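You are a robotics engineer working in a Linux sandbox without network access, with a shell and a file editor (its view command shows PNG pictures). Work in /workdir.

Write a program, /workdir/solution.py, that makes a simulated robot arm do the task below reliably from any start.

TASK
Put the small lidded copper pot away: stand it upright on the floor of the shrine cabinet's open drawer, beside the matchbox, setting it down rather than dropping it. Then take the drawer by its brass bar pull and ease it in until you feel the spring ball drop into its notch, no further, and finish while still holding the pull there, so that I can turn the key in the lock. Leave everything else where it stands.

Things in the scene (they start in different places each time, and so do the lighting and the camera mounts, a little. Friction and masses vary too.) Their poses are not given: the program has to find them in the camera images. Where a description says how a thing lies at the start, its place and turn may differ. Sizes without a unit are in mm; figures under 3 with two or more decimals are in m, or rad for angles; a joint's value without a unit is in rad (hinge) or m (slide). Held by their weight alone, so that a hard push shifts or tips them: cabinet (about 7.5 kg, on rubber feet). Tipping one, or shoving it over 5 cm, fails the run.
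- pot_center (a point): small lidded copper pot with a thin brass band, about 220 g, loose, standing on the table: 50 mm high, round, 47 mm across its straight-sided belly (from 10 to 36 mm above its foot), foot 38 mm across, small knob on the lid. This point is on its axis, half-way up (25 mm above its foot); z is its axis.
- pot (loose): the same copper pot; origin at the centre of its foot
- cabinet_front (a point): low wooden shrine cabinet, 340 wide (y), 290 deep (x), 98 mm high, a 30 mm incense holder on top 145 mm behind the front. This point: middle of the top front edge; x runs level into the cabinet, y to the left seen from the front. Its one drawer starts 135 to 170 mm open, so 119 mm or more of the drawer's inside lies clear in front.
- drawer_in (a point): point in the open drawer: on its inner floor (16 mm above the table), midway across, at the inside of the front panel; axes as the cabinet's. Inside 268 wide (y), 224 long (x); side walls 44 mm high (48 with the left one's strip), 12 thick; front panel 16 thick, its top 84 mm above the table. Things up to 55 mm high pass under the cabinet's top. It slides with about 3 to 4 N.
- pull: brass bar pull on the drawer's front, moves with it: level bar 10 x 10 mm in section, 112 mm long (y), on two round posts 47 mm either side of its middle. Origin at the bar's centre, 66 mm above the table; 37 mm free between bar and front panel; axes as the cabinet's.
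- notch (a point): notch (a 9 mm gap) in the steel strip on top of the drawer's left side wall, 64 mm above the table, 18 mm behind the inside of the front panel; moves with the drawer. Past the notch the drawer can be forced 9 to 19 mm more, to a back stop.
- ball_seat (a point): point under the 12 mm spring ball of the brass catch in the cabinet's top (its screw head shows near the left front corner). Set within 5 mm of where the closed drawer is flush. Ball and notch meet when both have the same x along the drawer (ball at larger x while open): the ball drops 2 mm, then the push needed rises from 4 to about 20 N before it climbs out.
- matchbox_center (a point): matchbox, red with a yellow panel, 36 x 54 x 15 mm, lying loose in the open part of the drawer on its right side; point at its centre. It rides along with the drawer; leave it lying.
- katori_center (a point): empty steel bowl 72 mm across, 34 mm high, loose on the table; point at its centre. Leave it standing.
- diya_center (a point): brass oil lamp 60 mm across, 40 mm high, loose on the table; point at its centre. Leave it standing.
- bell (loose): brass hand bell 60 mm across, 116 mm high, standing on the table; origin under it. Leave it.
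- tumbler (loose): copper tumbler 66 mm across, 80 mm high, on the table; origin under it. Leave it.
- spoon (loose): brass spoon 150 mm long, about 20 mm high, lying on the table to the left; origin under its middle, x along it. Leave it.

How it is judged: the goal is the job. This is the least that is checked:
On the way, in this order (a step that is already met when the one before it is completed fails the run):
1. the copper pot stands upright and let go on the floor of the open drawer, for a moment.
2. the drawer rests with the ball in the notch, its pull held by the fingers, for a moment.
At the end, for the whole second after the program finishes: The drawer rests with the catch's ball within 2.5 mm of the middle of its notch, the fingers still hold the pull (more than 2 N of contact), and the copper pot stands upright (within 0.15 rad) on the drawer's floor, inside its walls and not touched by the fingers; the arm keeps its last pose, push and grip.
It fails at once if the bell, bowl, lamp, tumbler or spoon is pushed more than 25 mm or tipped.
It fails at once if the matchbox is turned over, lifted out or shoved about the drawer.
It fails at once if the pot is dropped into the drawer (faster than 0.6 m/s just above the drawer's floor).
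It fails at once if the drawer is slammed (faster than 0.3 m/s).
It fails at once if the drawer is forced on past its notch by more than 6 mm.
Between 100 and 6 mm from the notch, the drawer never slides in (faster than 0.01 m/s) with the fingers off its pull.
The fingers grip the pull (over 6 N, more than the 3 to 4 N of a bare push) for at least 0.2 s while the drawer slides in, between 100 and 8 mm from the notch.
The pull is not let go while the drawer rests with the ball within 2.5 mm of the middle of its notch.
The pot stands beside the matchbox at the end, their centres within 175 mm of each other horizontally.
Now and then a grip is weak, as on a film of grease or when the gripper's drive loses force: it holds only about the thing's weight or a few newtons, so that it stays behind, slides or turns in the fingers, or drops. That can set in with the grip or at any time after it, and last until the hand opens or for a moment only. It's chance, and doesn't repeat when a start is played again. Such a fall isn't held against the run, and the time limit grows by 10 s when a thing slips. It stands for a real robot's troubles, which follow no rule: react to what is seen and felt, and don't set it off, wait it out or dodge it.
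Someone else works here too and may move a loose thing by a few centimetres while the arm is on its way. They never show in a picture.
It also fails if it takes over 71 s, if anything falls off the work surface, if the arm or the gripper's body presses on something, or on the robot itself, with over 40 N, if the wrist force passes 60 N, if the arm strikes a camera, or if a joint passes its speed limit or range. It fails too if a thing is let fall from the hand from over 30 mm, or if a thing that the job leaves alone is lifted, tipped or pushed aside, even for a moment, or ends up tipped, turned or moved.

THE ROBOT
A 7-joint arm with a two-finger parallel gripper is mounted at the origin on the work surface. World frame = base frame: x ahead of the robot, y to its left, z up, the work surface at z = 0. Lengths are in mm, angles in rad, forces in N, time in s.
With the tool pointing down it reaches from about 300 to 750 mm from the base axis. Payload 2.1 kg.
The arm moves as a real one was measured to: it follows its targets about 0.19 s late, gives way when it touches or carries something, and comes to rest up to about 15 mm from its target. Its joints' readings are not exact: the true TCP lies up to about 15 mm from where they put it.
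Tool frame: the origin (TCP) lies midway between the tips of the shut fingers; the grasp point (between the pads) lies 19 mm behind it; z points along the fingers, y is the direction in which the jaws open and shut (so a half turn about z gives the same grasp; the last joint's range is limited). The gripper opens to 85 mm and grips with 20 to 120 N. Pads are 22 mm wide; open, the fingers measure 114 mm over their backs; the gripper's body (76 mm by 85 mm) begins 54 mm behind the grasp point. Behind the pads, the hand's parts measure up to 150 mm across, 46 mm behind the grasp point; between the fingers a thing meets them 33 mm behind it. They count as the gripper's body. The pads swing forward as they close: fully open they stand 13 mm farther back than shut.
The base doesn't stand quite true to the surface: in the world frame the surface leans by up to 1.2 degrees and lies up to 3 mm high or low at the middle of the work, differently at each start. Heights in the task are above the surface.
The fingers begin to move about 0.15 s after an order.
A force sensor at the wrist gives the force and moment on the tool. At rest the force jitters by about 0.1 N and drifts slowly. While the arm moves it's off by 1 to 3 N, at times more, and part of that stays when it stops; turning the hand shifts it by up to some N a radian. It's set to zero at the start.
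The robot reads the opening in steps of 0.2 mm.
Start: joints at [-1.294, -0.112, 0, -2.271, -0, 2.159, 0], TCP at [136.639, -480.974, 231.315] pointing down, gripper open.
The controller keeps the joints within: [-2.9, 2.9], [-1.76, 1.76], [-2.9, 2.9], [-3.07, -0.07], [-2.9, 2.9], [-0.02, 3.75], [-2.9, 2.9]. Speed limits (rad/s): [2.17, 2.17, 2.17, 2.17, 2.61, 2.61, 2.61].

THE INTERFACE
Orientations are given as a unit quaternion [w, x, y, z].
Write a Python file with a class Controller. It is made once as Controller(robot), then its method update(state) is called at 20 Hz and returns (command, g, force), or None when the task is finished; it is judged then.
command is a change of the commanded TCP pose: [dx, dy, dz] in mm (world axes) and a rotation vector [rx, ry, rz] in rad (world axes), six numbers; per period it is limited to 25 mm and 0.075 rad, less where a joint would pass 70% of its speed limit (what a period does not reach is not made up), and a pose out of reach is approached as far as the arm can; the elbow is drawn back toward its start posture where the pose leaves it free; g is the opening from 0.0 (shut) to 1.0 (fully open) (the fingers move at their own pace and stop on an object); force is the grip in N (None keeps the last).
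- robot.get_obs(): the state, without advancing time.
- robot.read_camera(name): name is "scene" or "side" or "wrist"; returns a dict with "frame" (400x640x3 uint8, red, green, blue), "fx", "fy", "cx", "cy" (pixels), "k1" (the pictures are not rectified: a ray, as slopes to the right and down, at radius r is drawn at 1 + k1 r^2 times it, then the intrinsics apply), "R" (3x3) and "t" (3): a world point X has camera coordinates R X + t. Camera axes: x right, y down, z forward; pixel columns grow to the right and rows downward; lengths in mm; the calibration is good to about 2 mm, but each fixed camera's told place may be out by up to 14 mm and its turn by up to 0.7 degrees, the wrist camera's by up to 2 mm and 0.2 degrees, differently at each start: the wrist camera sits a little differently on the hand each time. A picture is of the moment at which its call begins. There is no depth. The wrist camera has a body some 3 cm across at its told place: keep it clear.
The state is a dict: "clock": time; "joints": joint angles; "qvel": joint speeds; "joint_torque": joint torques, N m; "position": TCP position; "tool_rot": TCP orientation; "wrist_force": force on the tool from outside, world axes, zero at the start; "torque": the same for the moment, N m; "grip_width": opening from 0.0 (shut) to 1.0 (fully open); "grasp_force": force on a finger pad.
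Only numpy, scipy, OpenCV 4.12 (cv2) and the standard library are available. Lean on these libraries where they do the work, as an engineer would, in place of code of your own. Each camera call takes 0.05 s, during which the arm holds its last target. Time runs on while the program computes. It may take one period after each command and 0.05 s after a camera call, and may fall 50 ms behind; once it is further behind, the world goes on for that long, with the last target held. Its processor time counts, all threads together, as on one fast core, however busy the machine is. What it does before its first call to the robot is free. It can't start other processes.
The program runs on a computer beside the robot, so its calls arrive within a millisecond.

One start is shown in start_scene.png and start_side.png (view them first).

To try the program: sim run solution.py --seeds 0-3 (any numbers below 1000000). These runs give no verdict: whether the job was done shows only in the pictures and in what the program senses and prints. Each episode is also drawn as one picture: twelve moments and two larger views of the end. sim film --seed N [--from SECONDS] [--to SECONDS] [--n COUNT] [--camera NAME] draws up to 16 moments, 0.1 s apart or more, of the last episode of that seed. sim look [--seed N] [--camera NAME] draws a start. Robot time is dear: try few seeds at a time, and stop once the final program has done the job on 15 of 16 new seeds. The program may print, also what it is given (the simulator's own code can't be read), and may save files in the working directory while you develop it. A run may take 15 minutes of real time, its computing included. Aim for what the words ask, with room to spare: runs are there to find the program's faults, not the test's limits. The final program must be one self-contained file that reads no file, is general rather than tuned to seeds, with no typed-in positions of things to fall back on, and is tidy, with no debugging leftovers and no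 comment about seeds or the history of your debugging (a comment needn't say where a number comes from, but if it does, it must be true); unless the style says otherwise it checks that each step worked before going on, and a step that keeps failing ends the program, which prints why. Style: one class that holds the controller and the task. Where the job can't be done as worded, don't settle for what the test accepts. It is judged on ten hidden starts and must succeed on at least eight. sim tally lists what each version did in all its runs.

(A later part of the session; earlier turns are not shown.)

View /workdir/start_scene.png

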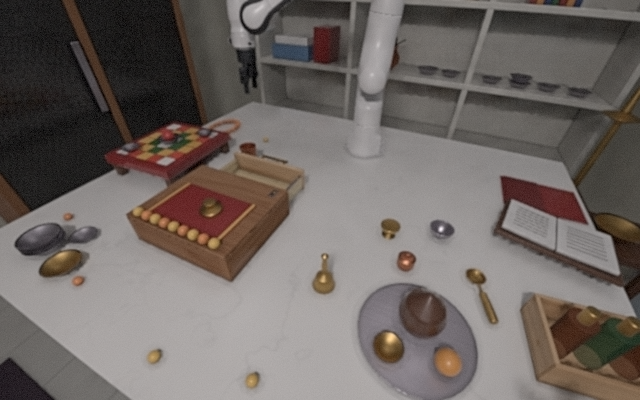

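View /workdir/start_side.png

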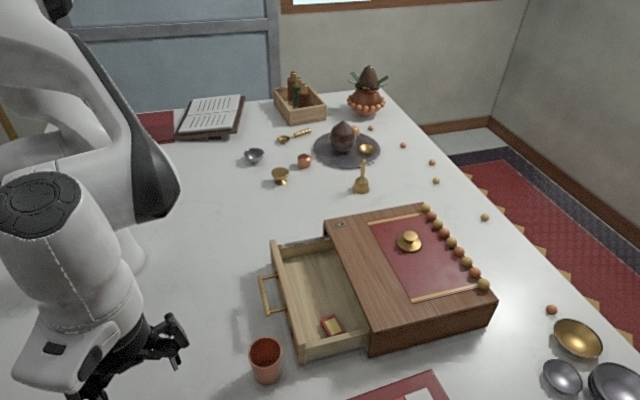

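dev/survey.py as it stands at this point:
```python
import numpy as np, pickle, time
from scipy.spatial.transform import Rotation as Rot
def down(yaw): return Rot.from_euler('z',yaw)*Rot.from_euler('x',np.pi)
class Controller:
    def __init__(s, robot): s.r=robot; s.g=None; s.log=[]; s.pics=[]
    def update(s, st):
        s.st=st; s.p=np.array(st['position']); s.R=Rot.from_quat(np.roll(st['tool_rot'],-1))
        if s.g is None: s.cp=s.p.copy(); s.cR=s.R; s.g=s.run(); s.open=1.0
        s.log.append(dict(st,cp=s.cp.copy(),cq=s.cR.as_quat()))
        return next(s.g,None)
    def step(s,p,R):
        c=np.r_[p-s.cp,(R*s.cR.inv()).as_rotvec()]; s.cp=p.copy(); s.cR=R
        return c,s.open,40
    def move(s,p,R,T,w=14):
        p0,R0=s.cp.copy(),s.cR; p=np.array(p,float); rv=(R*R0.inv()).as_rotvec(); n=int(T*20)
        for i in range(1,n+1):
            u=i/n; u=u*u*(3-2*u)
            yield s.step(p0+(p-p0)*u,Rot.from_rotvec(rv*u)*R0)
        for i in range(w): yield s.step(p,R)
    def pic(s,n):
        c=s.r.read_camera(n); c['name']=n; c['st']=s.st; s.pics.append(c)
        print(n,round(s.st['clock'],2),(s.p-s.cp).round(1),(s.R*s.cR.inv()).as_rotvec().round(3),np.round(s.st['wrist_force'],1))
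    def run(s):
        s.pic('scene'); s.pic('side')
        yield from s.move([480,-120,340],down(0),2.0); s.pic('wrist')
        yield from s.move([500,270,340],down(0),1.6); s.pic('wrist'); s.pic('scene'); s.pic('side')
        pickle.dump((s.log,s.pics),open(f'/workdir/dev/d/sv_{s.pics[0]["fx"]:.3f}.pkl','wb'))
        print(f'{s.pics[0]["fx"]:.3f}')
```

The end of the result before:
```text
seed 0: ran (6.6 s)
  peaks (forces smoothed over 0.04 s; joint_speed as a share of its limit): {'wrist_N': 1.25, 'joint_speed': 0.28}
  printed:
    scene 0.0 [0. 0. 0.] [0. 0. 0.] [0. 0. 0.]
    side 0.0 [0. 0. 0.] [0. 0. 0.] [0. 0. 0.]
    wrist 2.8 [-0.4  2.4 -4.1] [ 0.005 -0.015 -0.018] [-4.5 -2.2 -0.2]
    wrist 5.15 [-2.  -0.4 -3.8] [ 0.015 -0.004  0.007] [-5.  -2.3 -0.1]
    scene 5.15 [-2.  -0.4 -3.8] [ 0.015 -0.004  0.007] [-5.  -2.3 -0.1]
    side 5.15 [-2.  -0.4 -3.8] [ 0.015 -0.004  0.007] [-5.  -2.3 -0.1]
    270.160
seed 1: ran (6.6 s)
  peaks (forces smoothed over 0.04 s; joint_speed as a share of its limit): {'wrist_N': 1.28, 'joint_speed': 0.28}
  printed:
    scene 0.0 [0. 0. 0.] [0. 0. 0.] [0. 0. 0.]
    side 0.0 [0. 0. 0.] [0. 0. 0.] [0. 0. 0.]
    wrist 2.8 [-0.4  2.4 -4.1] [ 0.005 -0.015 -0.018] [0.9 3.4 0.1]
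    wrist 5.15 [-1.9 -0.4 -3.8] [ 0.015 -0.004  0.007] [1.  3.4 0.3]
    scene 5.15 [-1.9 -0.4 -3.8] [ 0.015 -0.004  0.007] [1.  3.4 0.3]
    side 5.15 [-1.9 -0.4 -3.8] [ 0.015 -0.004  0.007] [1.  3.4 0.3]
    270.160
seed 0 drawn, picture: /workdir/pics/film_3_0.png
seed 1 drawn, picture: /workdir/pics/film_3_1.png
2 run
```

```bash
cd /workdir; python3 -c "
import pickle,cv2,numpy as np
log,pics=pickle.load(open('dev/d/sv_270.160.pkl','rb'))
ims=[p['frame'][...,::-1] for p in pics]
cv2.imwrite('m.png',np.vstack([cv2.resize(i,None,fx=2,fy=2,interpolation=cv2.INTER_CUBIC) for i in ims[2:4]]))
for l in log[::3]: print(round(l['clock'],2),(l['position']-l['cp']).round(1),l['wrist_force'].round(1))
"
```

View /workdir/m.png

```text
0.0 [0. 0. 0.] [0. 0. 0.]
0.25 [-5.5 -5.8 -1.7] [-0.1 -0.1 -0.2]
0.4 [-17.5 -20.7  -6.8] [-0.8 -0.6  0.4]
0.55 [-26.9 -37.2 -14. ] [-0.4  0.1  0.2]
0.7 [-32.6 -48.8 -18.4] [ 0.2 -0.5 -1.3]
0.85 [-35.9 -55.7 -19.2] [-0.3 -0.4 -0.6]
1.0 [-37.4 -58.2 -18.6] [0.7 0.1 0.9]
1.15 [-38.2 -57.6 -17.8] [-0.2  0.4 -1.2]
1.3 [-38.9 -54.2 -18.1] [0.9 1.5 1.5]
1.45 [-40.1 -48.2 -19.5] [ 2.5  3.1 -0.6]
1.6 [-39.3 -41.7 -17.6] [ 0.7  4.2 -1.1]
1.75 [-36.2 -33.6 -13.1] [ 1.   3.6 -0.1]
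1.9 [-28.7 -23.2  -9.4] [1.6 4.1 1.1]
2.05 [-17.5 -10.7  -6.5] [1.4 4.1 0.5]
2.2 [-5.4  1.2 -4.2] [ 1.9  4.3 -0.3]
2.35 [-0.7  4.3 -4.3] [1.2 3.7 0.1]
2.5 [-0.2  2.9 -4.5] [1.1 3.4 0. ]
2.65 [-0.3  2.2 -4.4] [0.9 3.4 0.1]
2.8 [-0.4  2.4 -4.1] [0.9 3.4 0.1]
3.0 [-0.8 -6.8 -3.9] [0.6 3.  0.1]
3.15 [ -1.3 -27.5  -4. ] [0.9 2.3 0.4]
3.3 [ -0.2 -47.5  -4.3] [ 0.8  2.3 -0.2]
3.45 [  2.2 -60.4  -5.2] [1.  2.6 0.6]
3.6 [  2.7 -66.3  -6.3] [ 1.2  2.8 -1.1]
3.75 [ -0.8 -67.6  -6.4] [ 2.6  3.6 -0.3]
3.9 [ -5.6 -65.2  -3.9] [ 0.   3.8 -0.5]
4.05 [ -9.3 -57.1  -2. ] [1.  4.8 0.4]
4.2 [-11.  -44.6  -1.6] [0.6 3.8 0.2]
4.35 [-10.1 -29.1  -2.1] [1.3 4.  0.7]
4.5 [-7.9 -9.  -3.2] [1.  4.8 0.6]
4.65 [-5.5  1.  -4.4] [1.2 3.8 0.1]
4.8 [-3.   0.6 -4.6] [1.2 3.5 0.1]
4.95 [-1.8 -0.7 -4.2] [1.  3.1 0.1]
5.1 [-1.9 -0.5 -3.8] [ 1.   3.5 -0.1]
```

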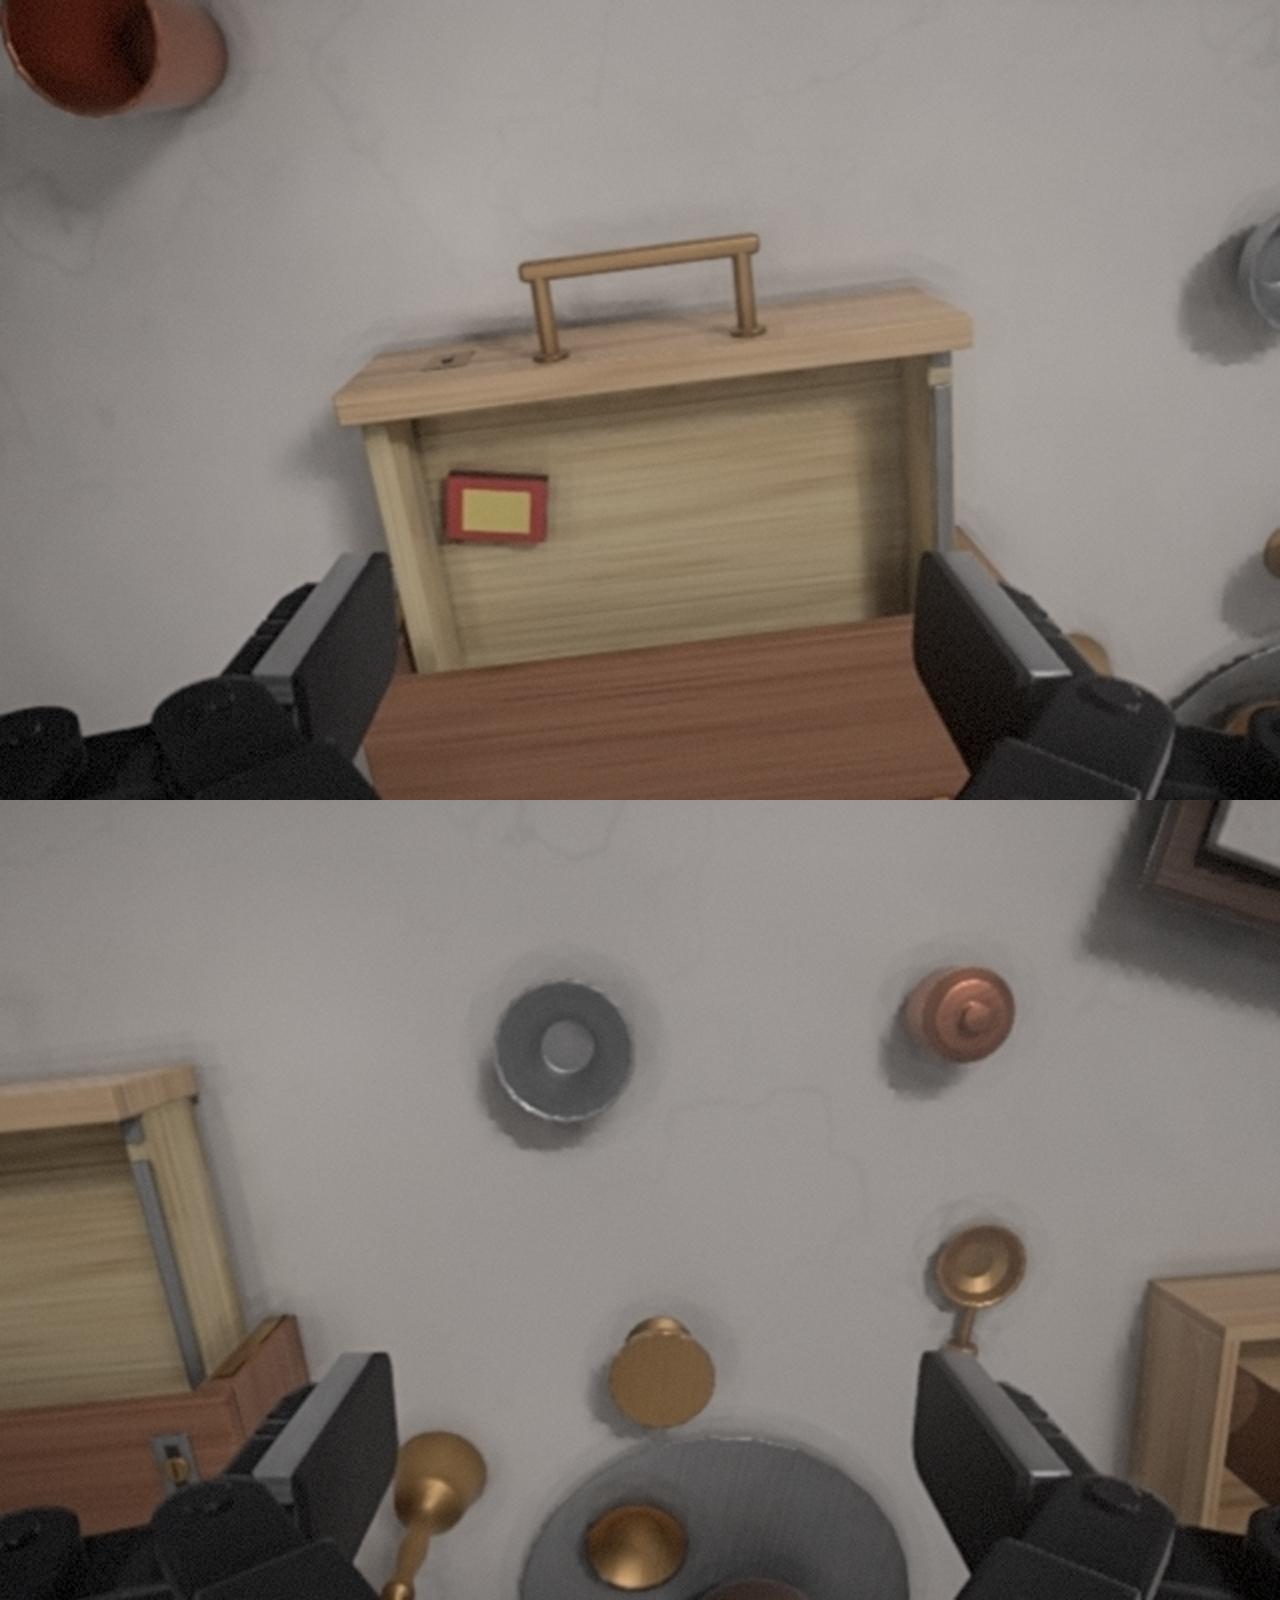

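```bash
cd /workdir; rm dev/d/*; sed -i 's/\[480,-120,340\]/[520,-100,380]/; s/\[500,270,340\]/[550,260,400]/; s/s.pics\[0\]\["fx"\]:.3f/s.pics[0]["t"][0]:.3f/g' dev/survey.py; sim run dev/survey.py --seeds 2-9 | grep -E "^seed .: |^    [0-9.]+$"; python3 -c "
import pickle,cv2,numpy as np,glob,os
fs=sorted(glob.glob('dev/d/sv*'),key=os.path.getmtime)
rows=[]
for f in fs:
    log,pics=pickle.load(open(f,'rb'))
    rows.append([p['frame'][...,::-1] for p in pics[2:5]])
cv2.imwrite('m.png',np.vstack([np.hstack(r) for r in rows[:4]]))
cv2.imwrite('m2.png',np.vstack([np.hstack(r) for r in rows[4:]]))
"
```

View /workdir/m.png

View /workdir/m2.png

```text
seed 2: ran (6.6 s)
    218.604
seed 3: ran (6.6 s)
    214.515
seed 4: ran (6.6 s)
    169.492
seed 5: ran (6.6 s)
    232.529
seed 6: ran (6.6 s)
    185.724
seed 7: ran (6.6 s)
    201.137
seed 8: ran (6.6 s)
    208.869
seed 9: ran (6.6 s)
    201.992
```

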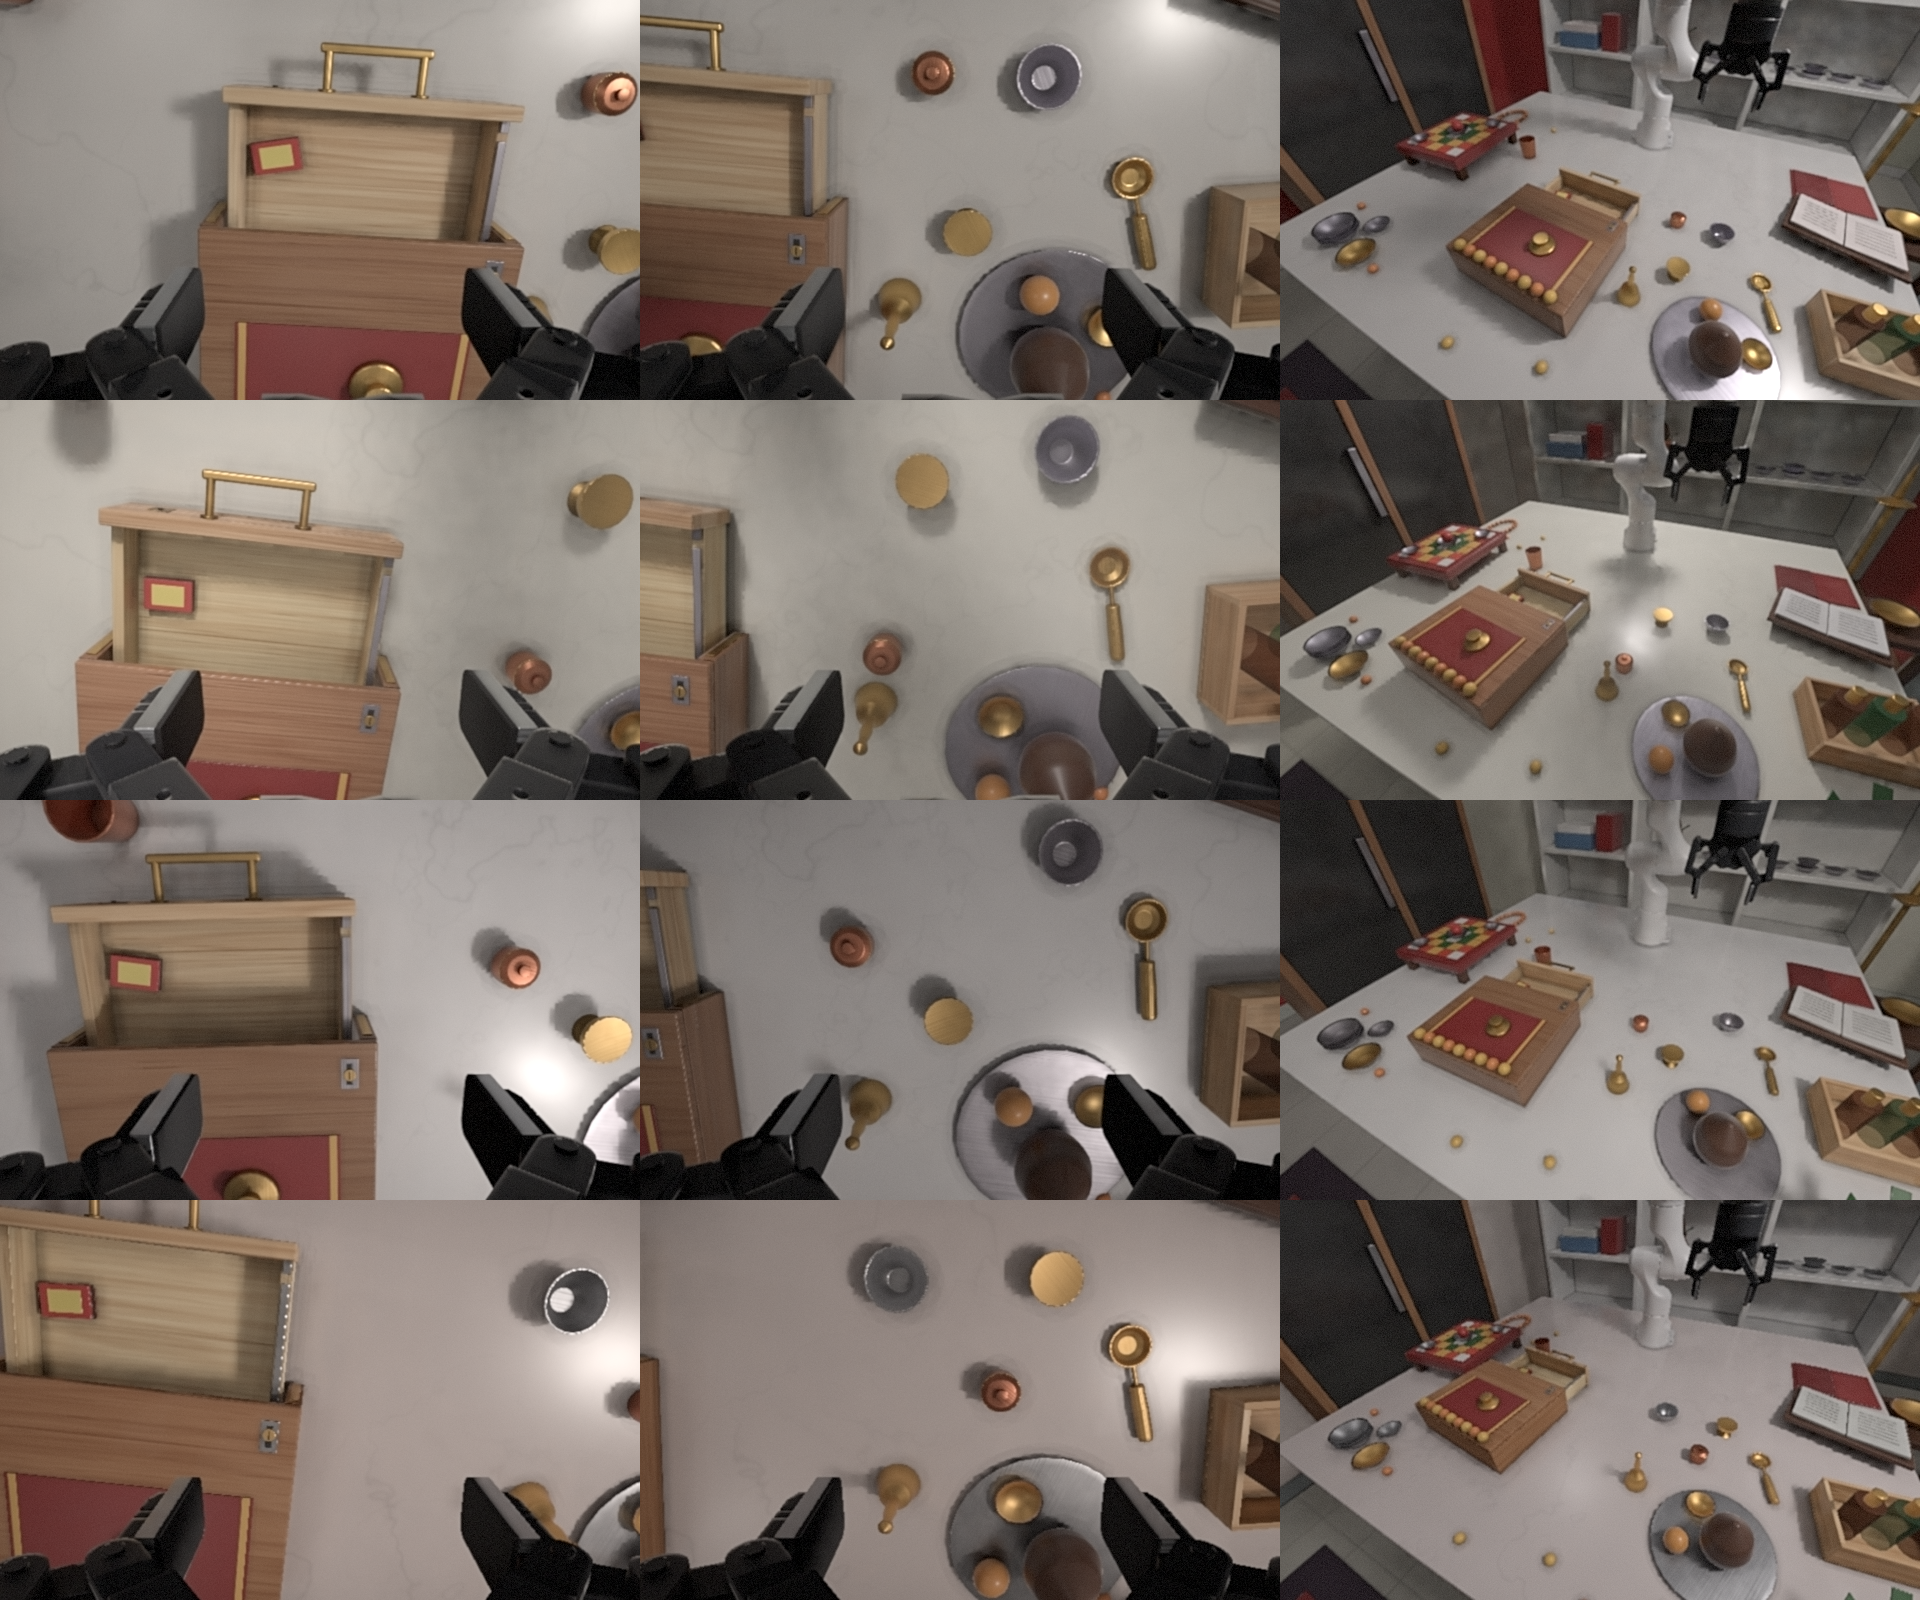

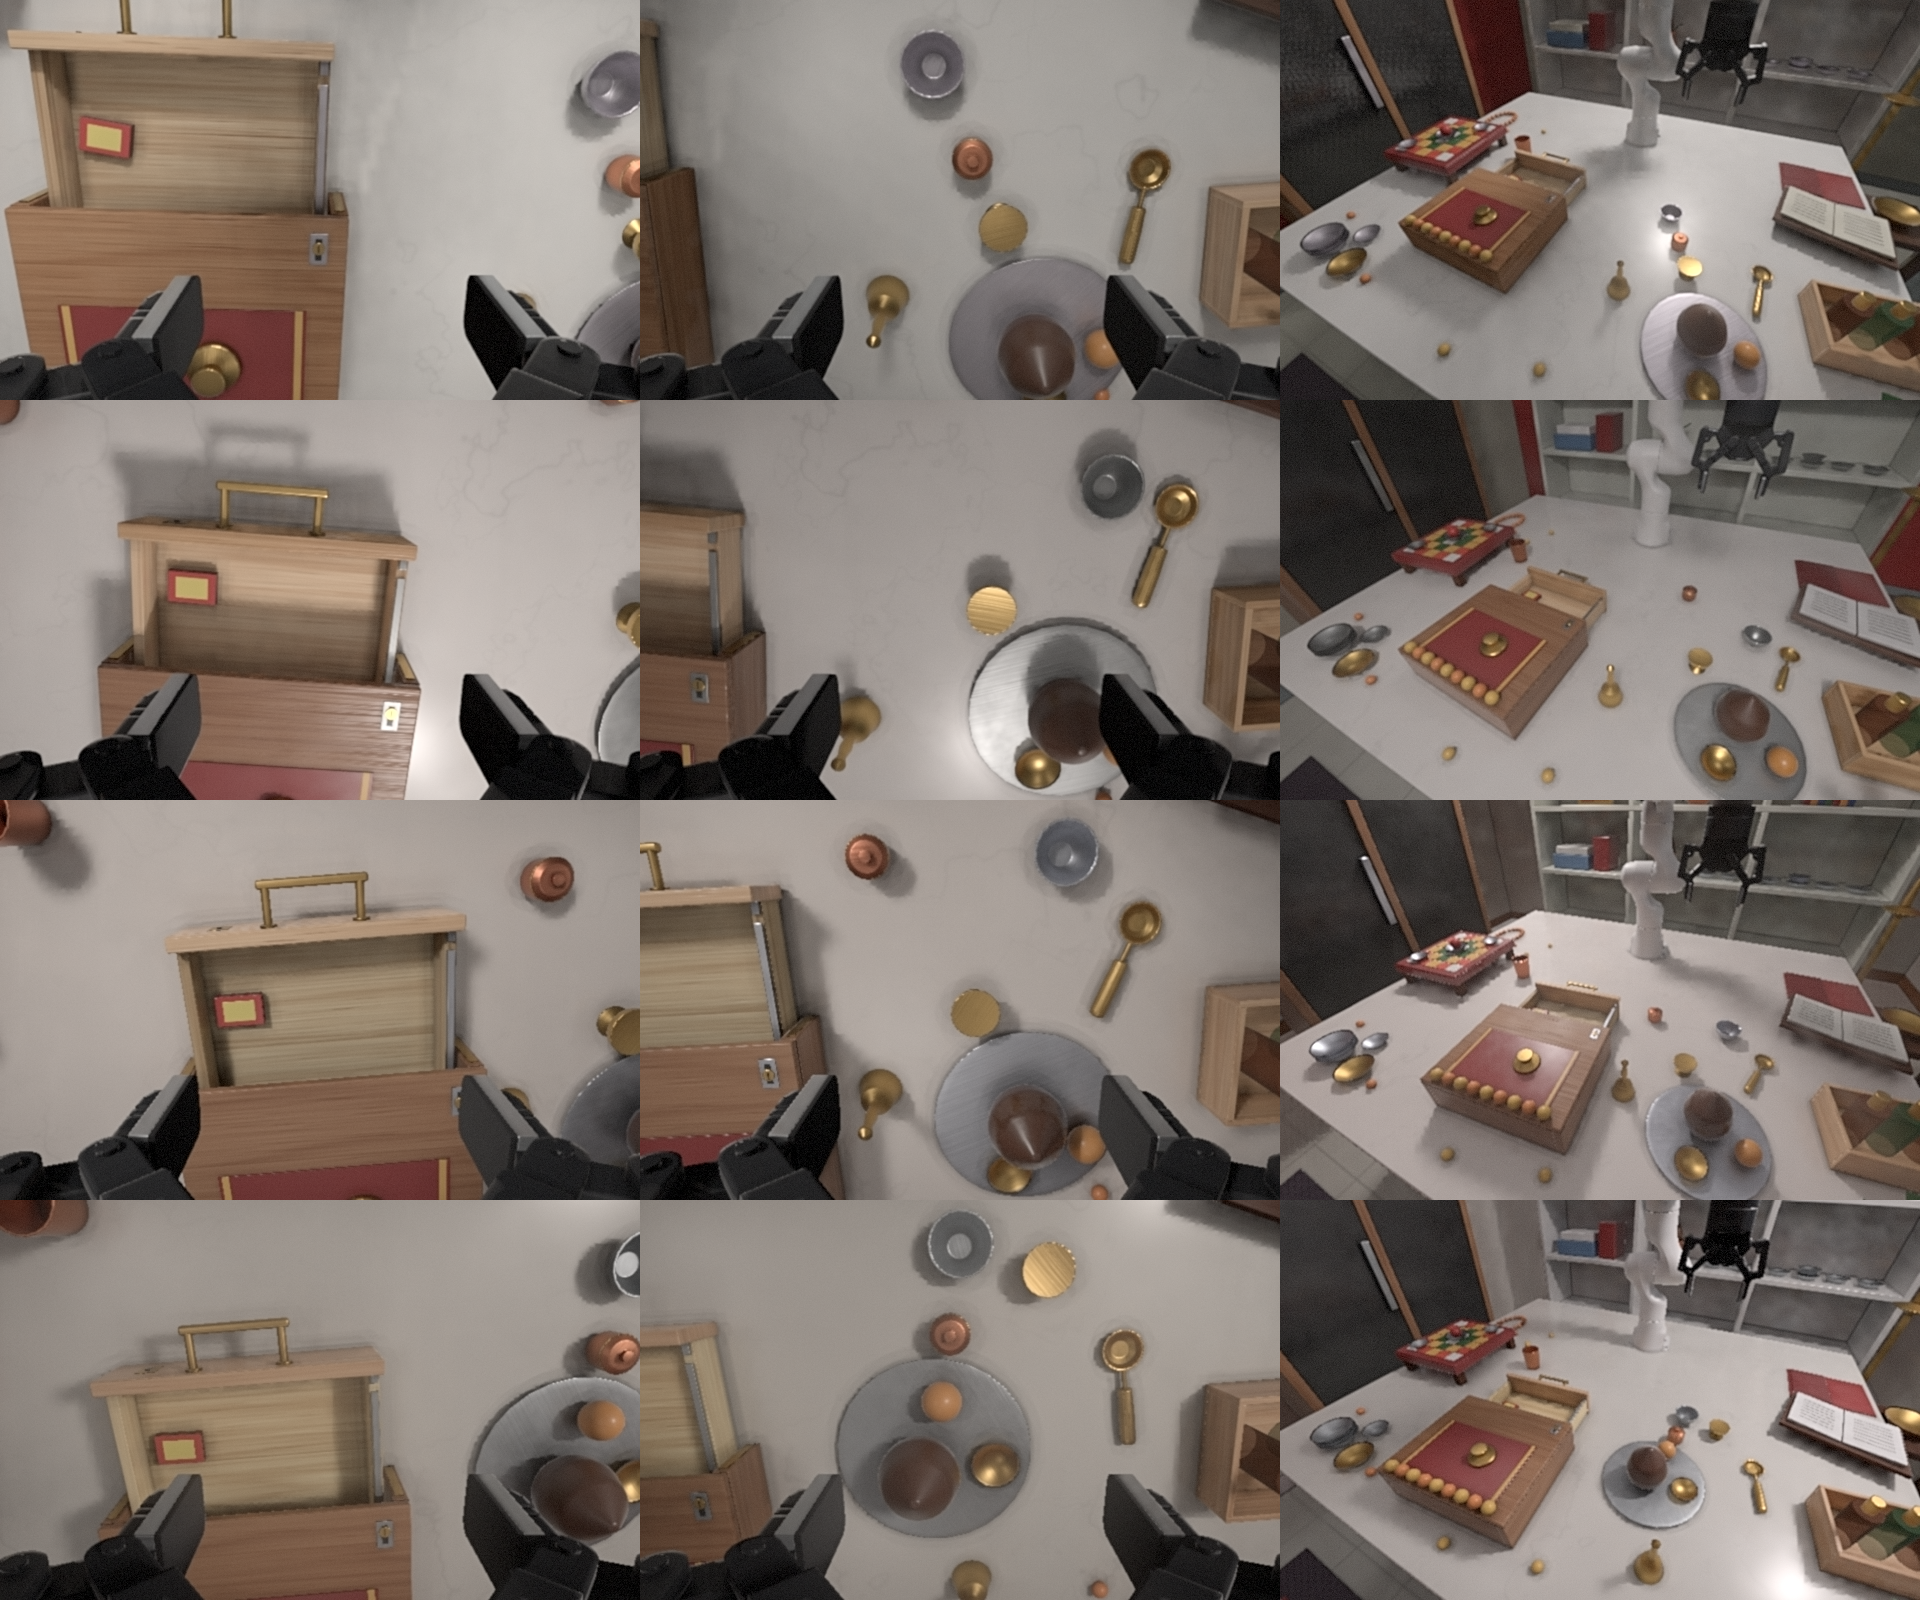

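```bash
cd /workdir/dev/d; i=2; for n in 218.604 214.515 169.492 232.529 185.724 201.137 208.869 201.992; do mv sv_$n.pkl sv_$i.pkl; i=$((i+1)); done; cd /workdir; cat > dev/hue.py <<'E'
import pickle,cv2,numpy as np
def bal(fr):
    f=cv2.GaussianBlur(fr.astype(np.float32),(0,0),0.8)
    s=f[::4,::4].reshape(-1,3); mx=s.max(1); m=((mx-s.min(1))<0.16*mx)&(mx>80)&(mx<240)
    w=np.median(s[m]/s[m].mean(1,keepdims=True),axis=0)
    return cv2.cvtColor(f/w/255,cv2.COLOR_RGB2HSV),w
rows=[]
for s in range(2,10):
    log,pics=pickle.load(open(f'dev/d/sv_{s}.pkl','rb'))
    r=[]
    for p in (pics[1],pics[3],pics[0]):
        hsv,w=bal(p['frame']); h=(hsv[...,0]+180)%360-180
        v=cv2.applyColorMap(np.clip((h+10)/70*255,0,255).astype(np.uint8),cv2.COLORMAP_JET); v[hsv[...,1]<0.25]=255
        r.append(v); print(s,w.round(3),end=' ')
    print()
    rows.append(np.hstack(r))
cv2.imwrite('m.png',np.vstack(rows[:4]));cv2.imwrite('m2.png',np.vstack(rows[4:]))
E
python3 dev/hue.py
```

View /workdir/m.png

View /workdir/m2.png

```text
2 [1.017 1.005 0.979] 2 [1.073 0.984 0.944] 2 [1.048 0.985 0.968] 
3 [0.998 1.007 0.996] 3 [1.032 0.994 0.974] 3 [1.029 0.997 0.975] 
4 [1.015 1.017 0.967] 4 [1.042 1.006 0.952] 4 [1.037 1.007 0.956] 
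5 [1.003 1.008 0.99 ] 5 [1.037 1.001 0.961] 5 [1.027 0.995 0.977] 
6 [1.008 1.004 0.988] 6 [1.028 1.002 0.971] 6 [1.027 0.997 0.976] 
7 [1.004 1.006 0.99 ] 7 [1.041 0.995 0.965] 7 [1.034 0.993 0.971] 
8 [1.03  1.003 0.968] 8 [1.051 0.994 0.955] 8 [1.052 0.987 0.96 ] 
9 [1.019 1.005 0.975] 9 [1.049 0.999 0.952] 9 [1.04  0.991 0.968]
```

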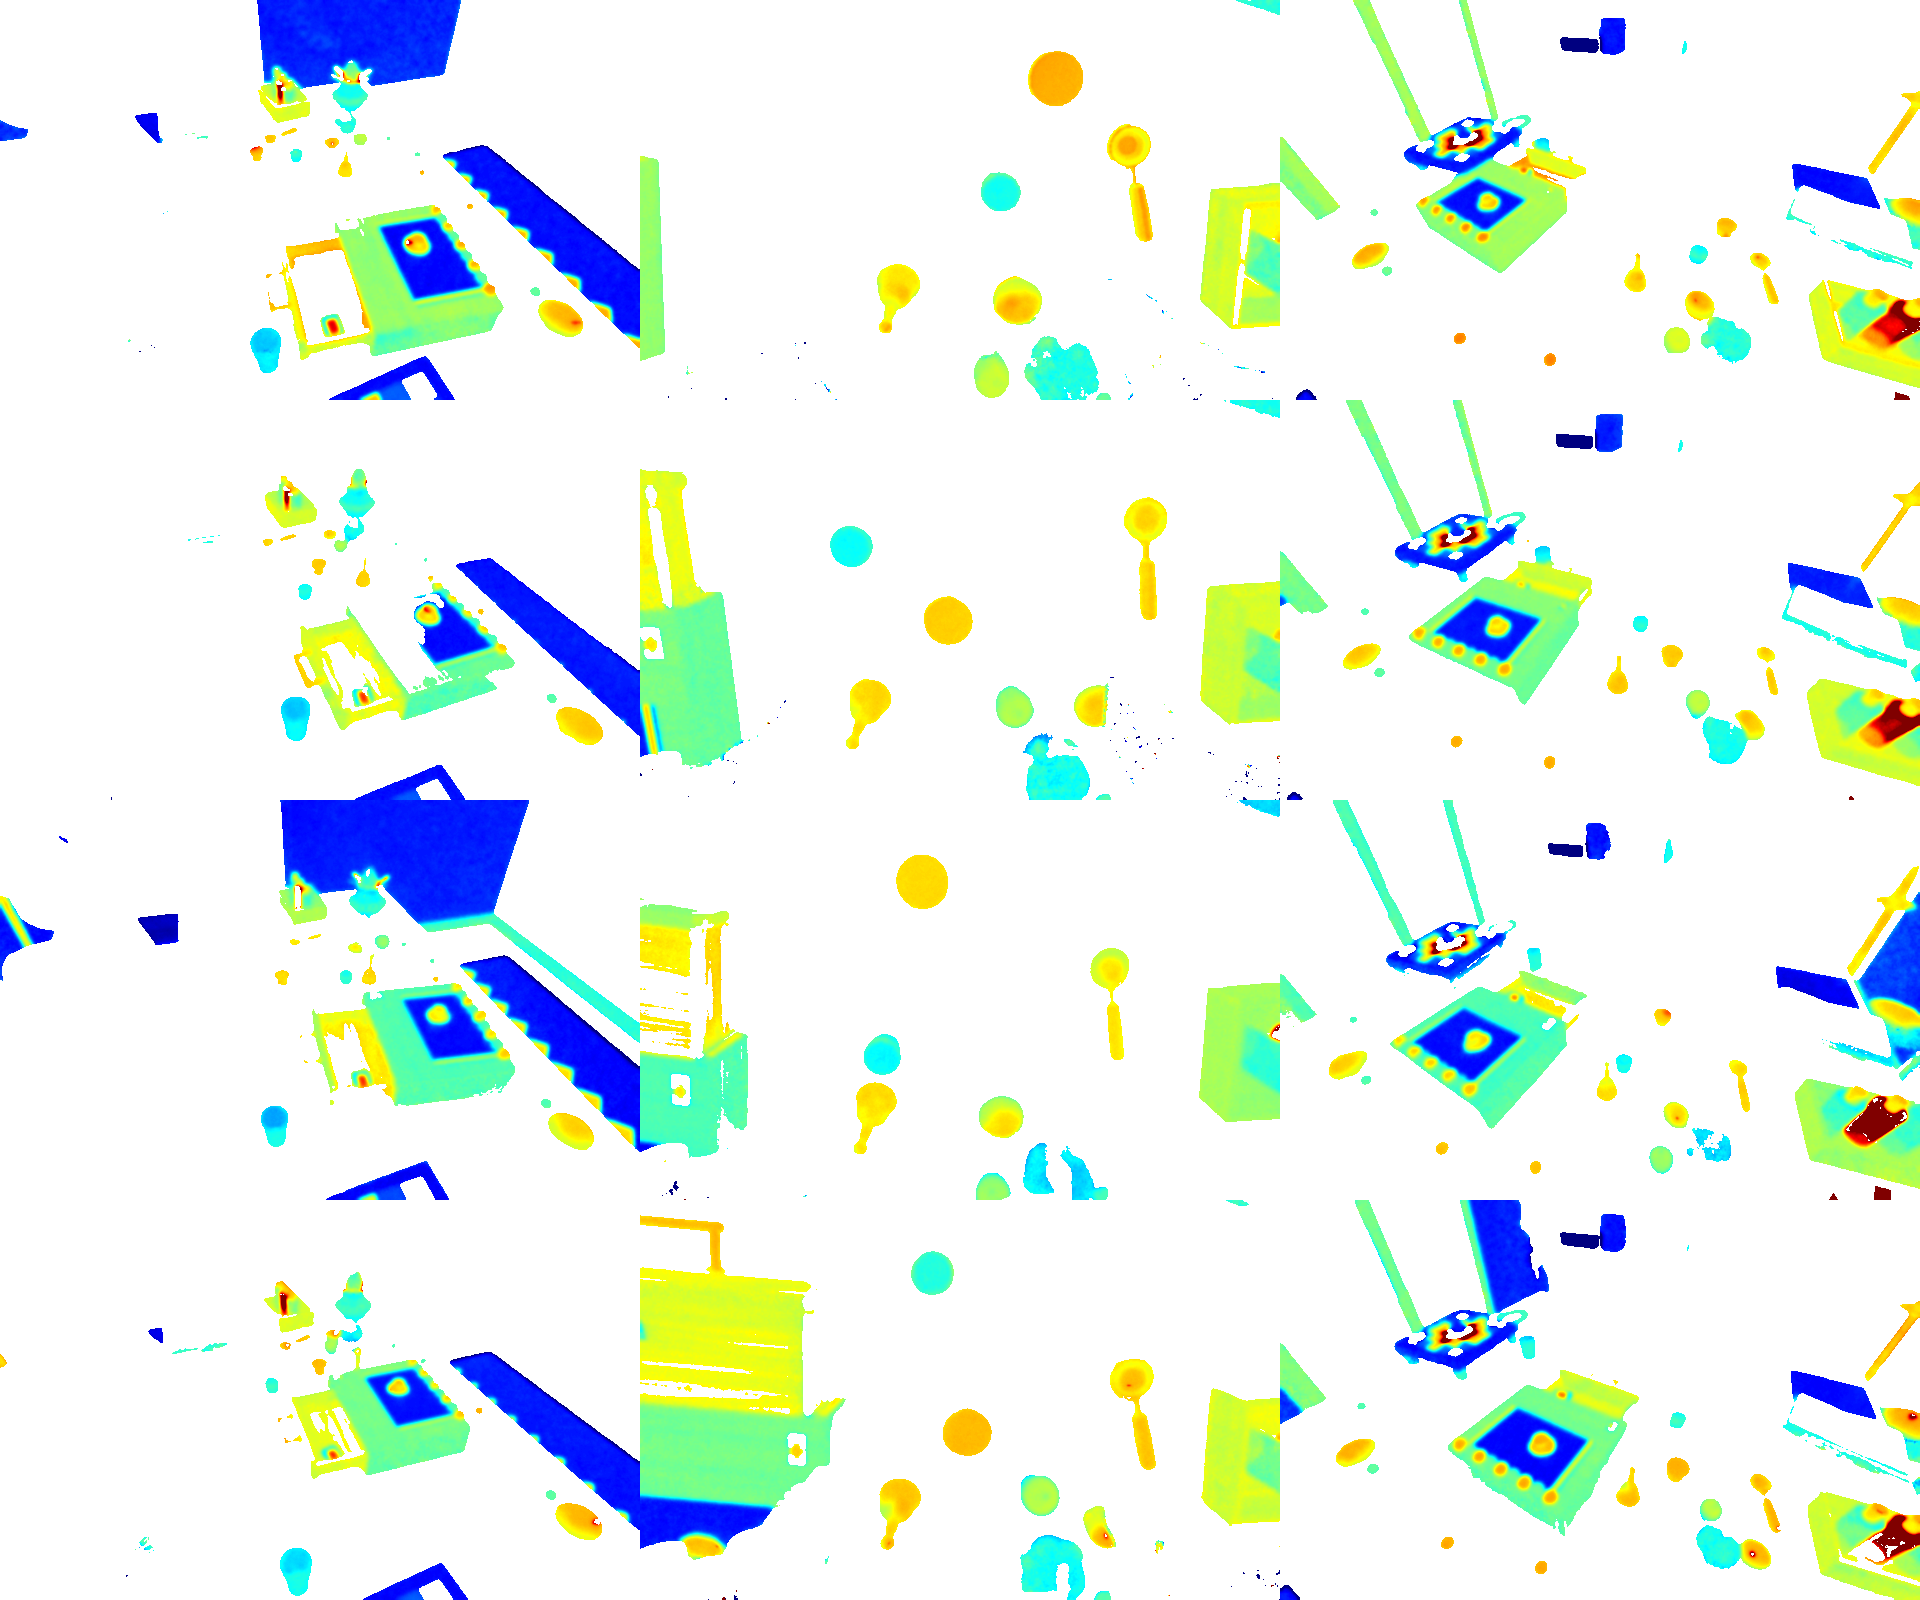

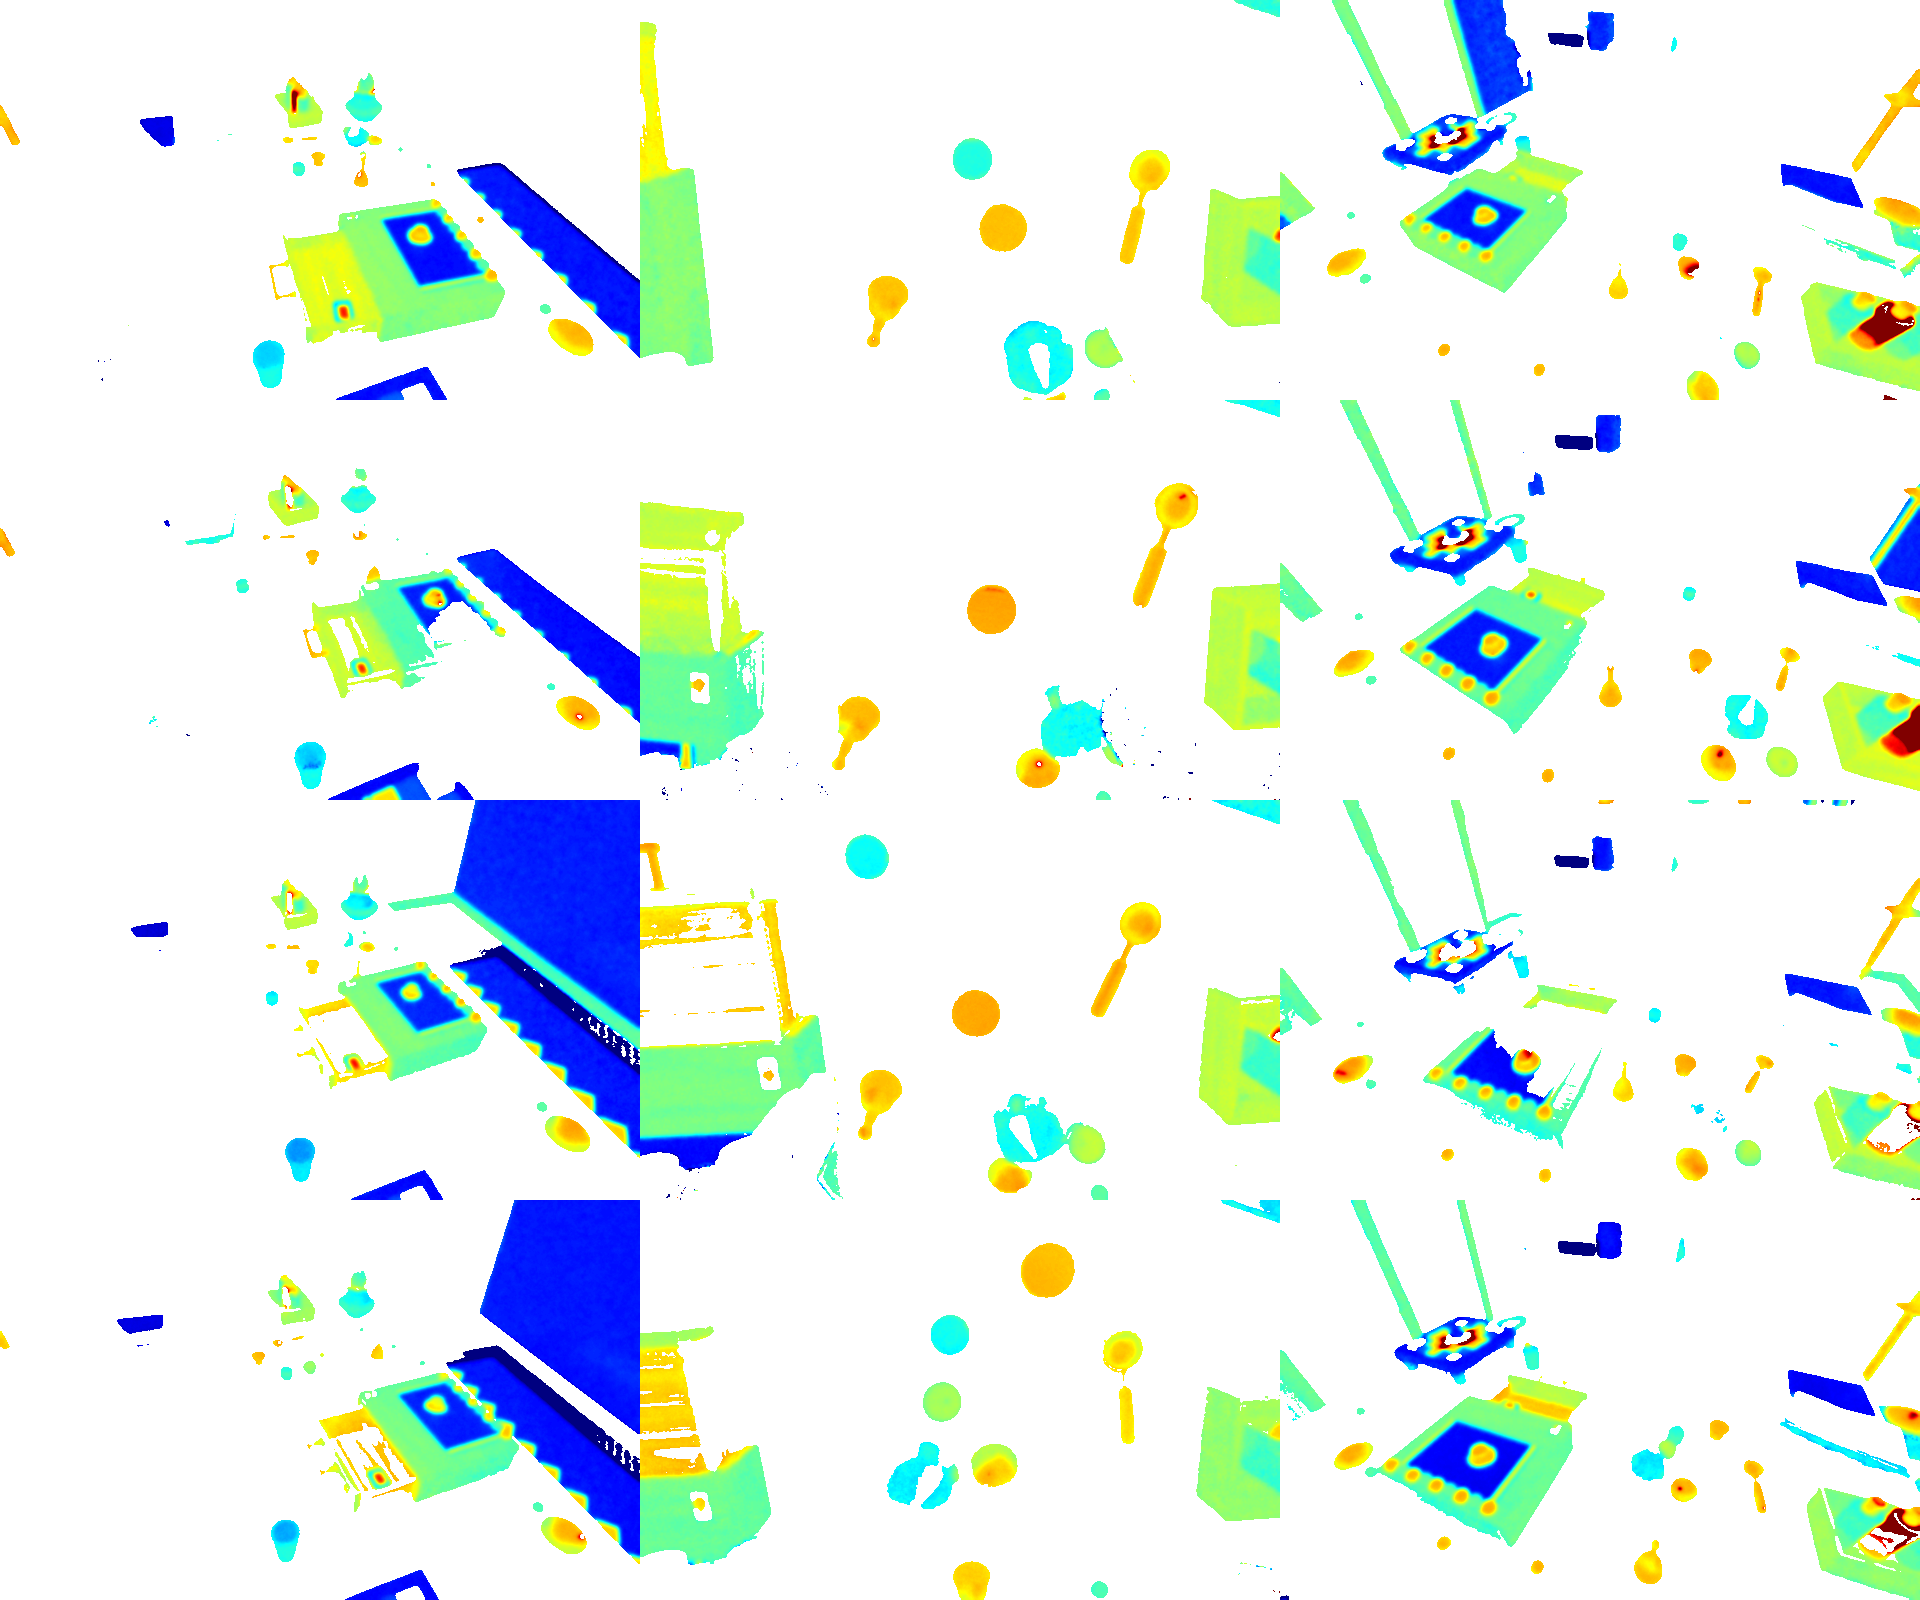

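```bash
cd /workdir; cat > dev/rect.py <<'E'
import pickle,cv2,numpy as np
def proj(c,X):
    q=X@np.array(c['R']).T+c['t']; s=q[...,:2]/q[...,2:]; s=s*(1+c['k1']*(s*s).sum(-1,keepdims=True))
    return s*[c['fx'],c['fy']]+[c['cx'],c['cy']]
def rect(c,z,x0,x1,y0,y1,k):
    X,Y=np.meshgrid(np.arange(x0,x1,1/k),np.arange(y0,y1,1/k),indexing='ij')
    uv=proj(c,np.dstack([X,Y,X*0+z])).astype(np.float32)
    im=cv2.remap(c['frame'][...,::-1].copy(),uv,None,cv2.INTER_CUBIC)
    for x in range(x0,x1,50): cv2.line(im,(0,int((x-x0)*k)),(15,int((x-x0)*k)),(255,0,0))
    return im
log,pics=pickle.load(open('dev/d/sv_3.pkl','rb'))
a=rect(pics[2],84,380,780,-320,80,2.5)
b=rect(pics[1],98,450,950,-350,150,2)
cv2.imwrite('m.png',np.hstack([a,b]))
E
python3 dev/rect.py
```

View /workdir/m.png

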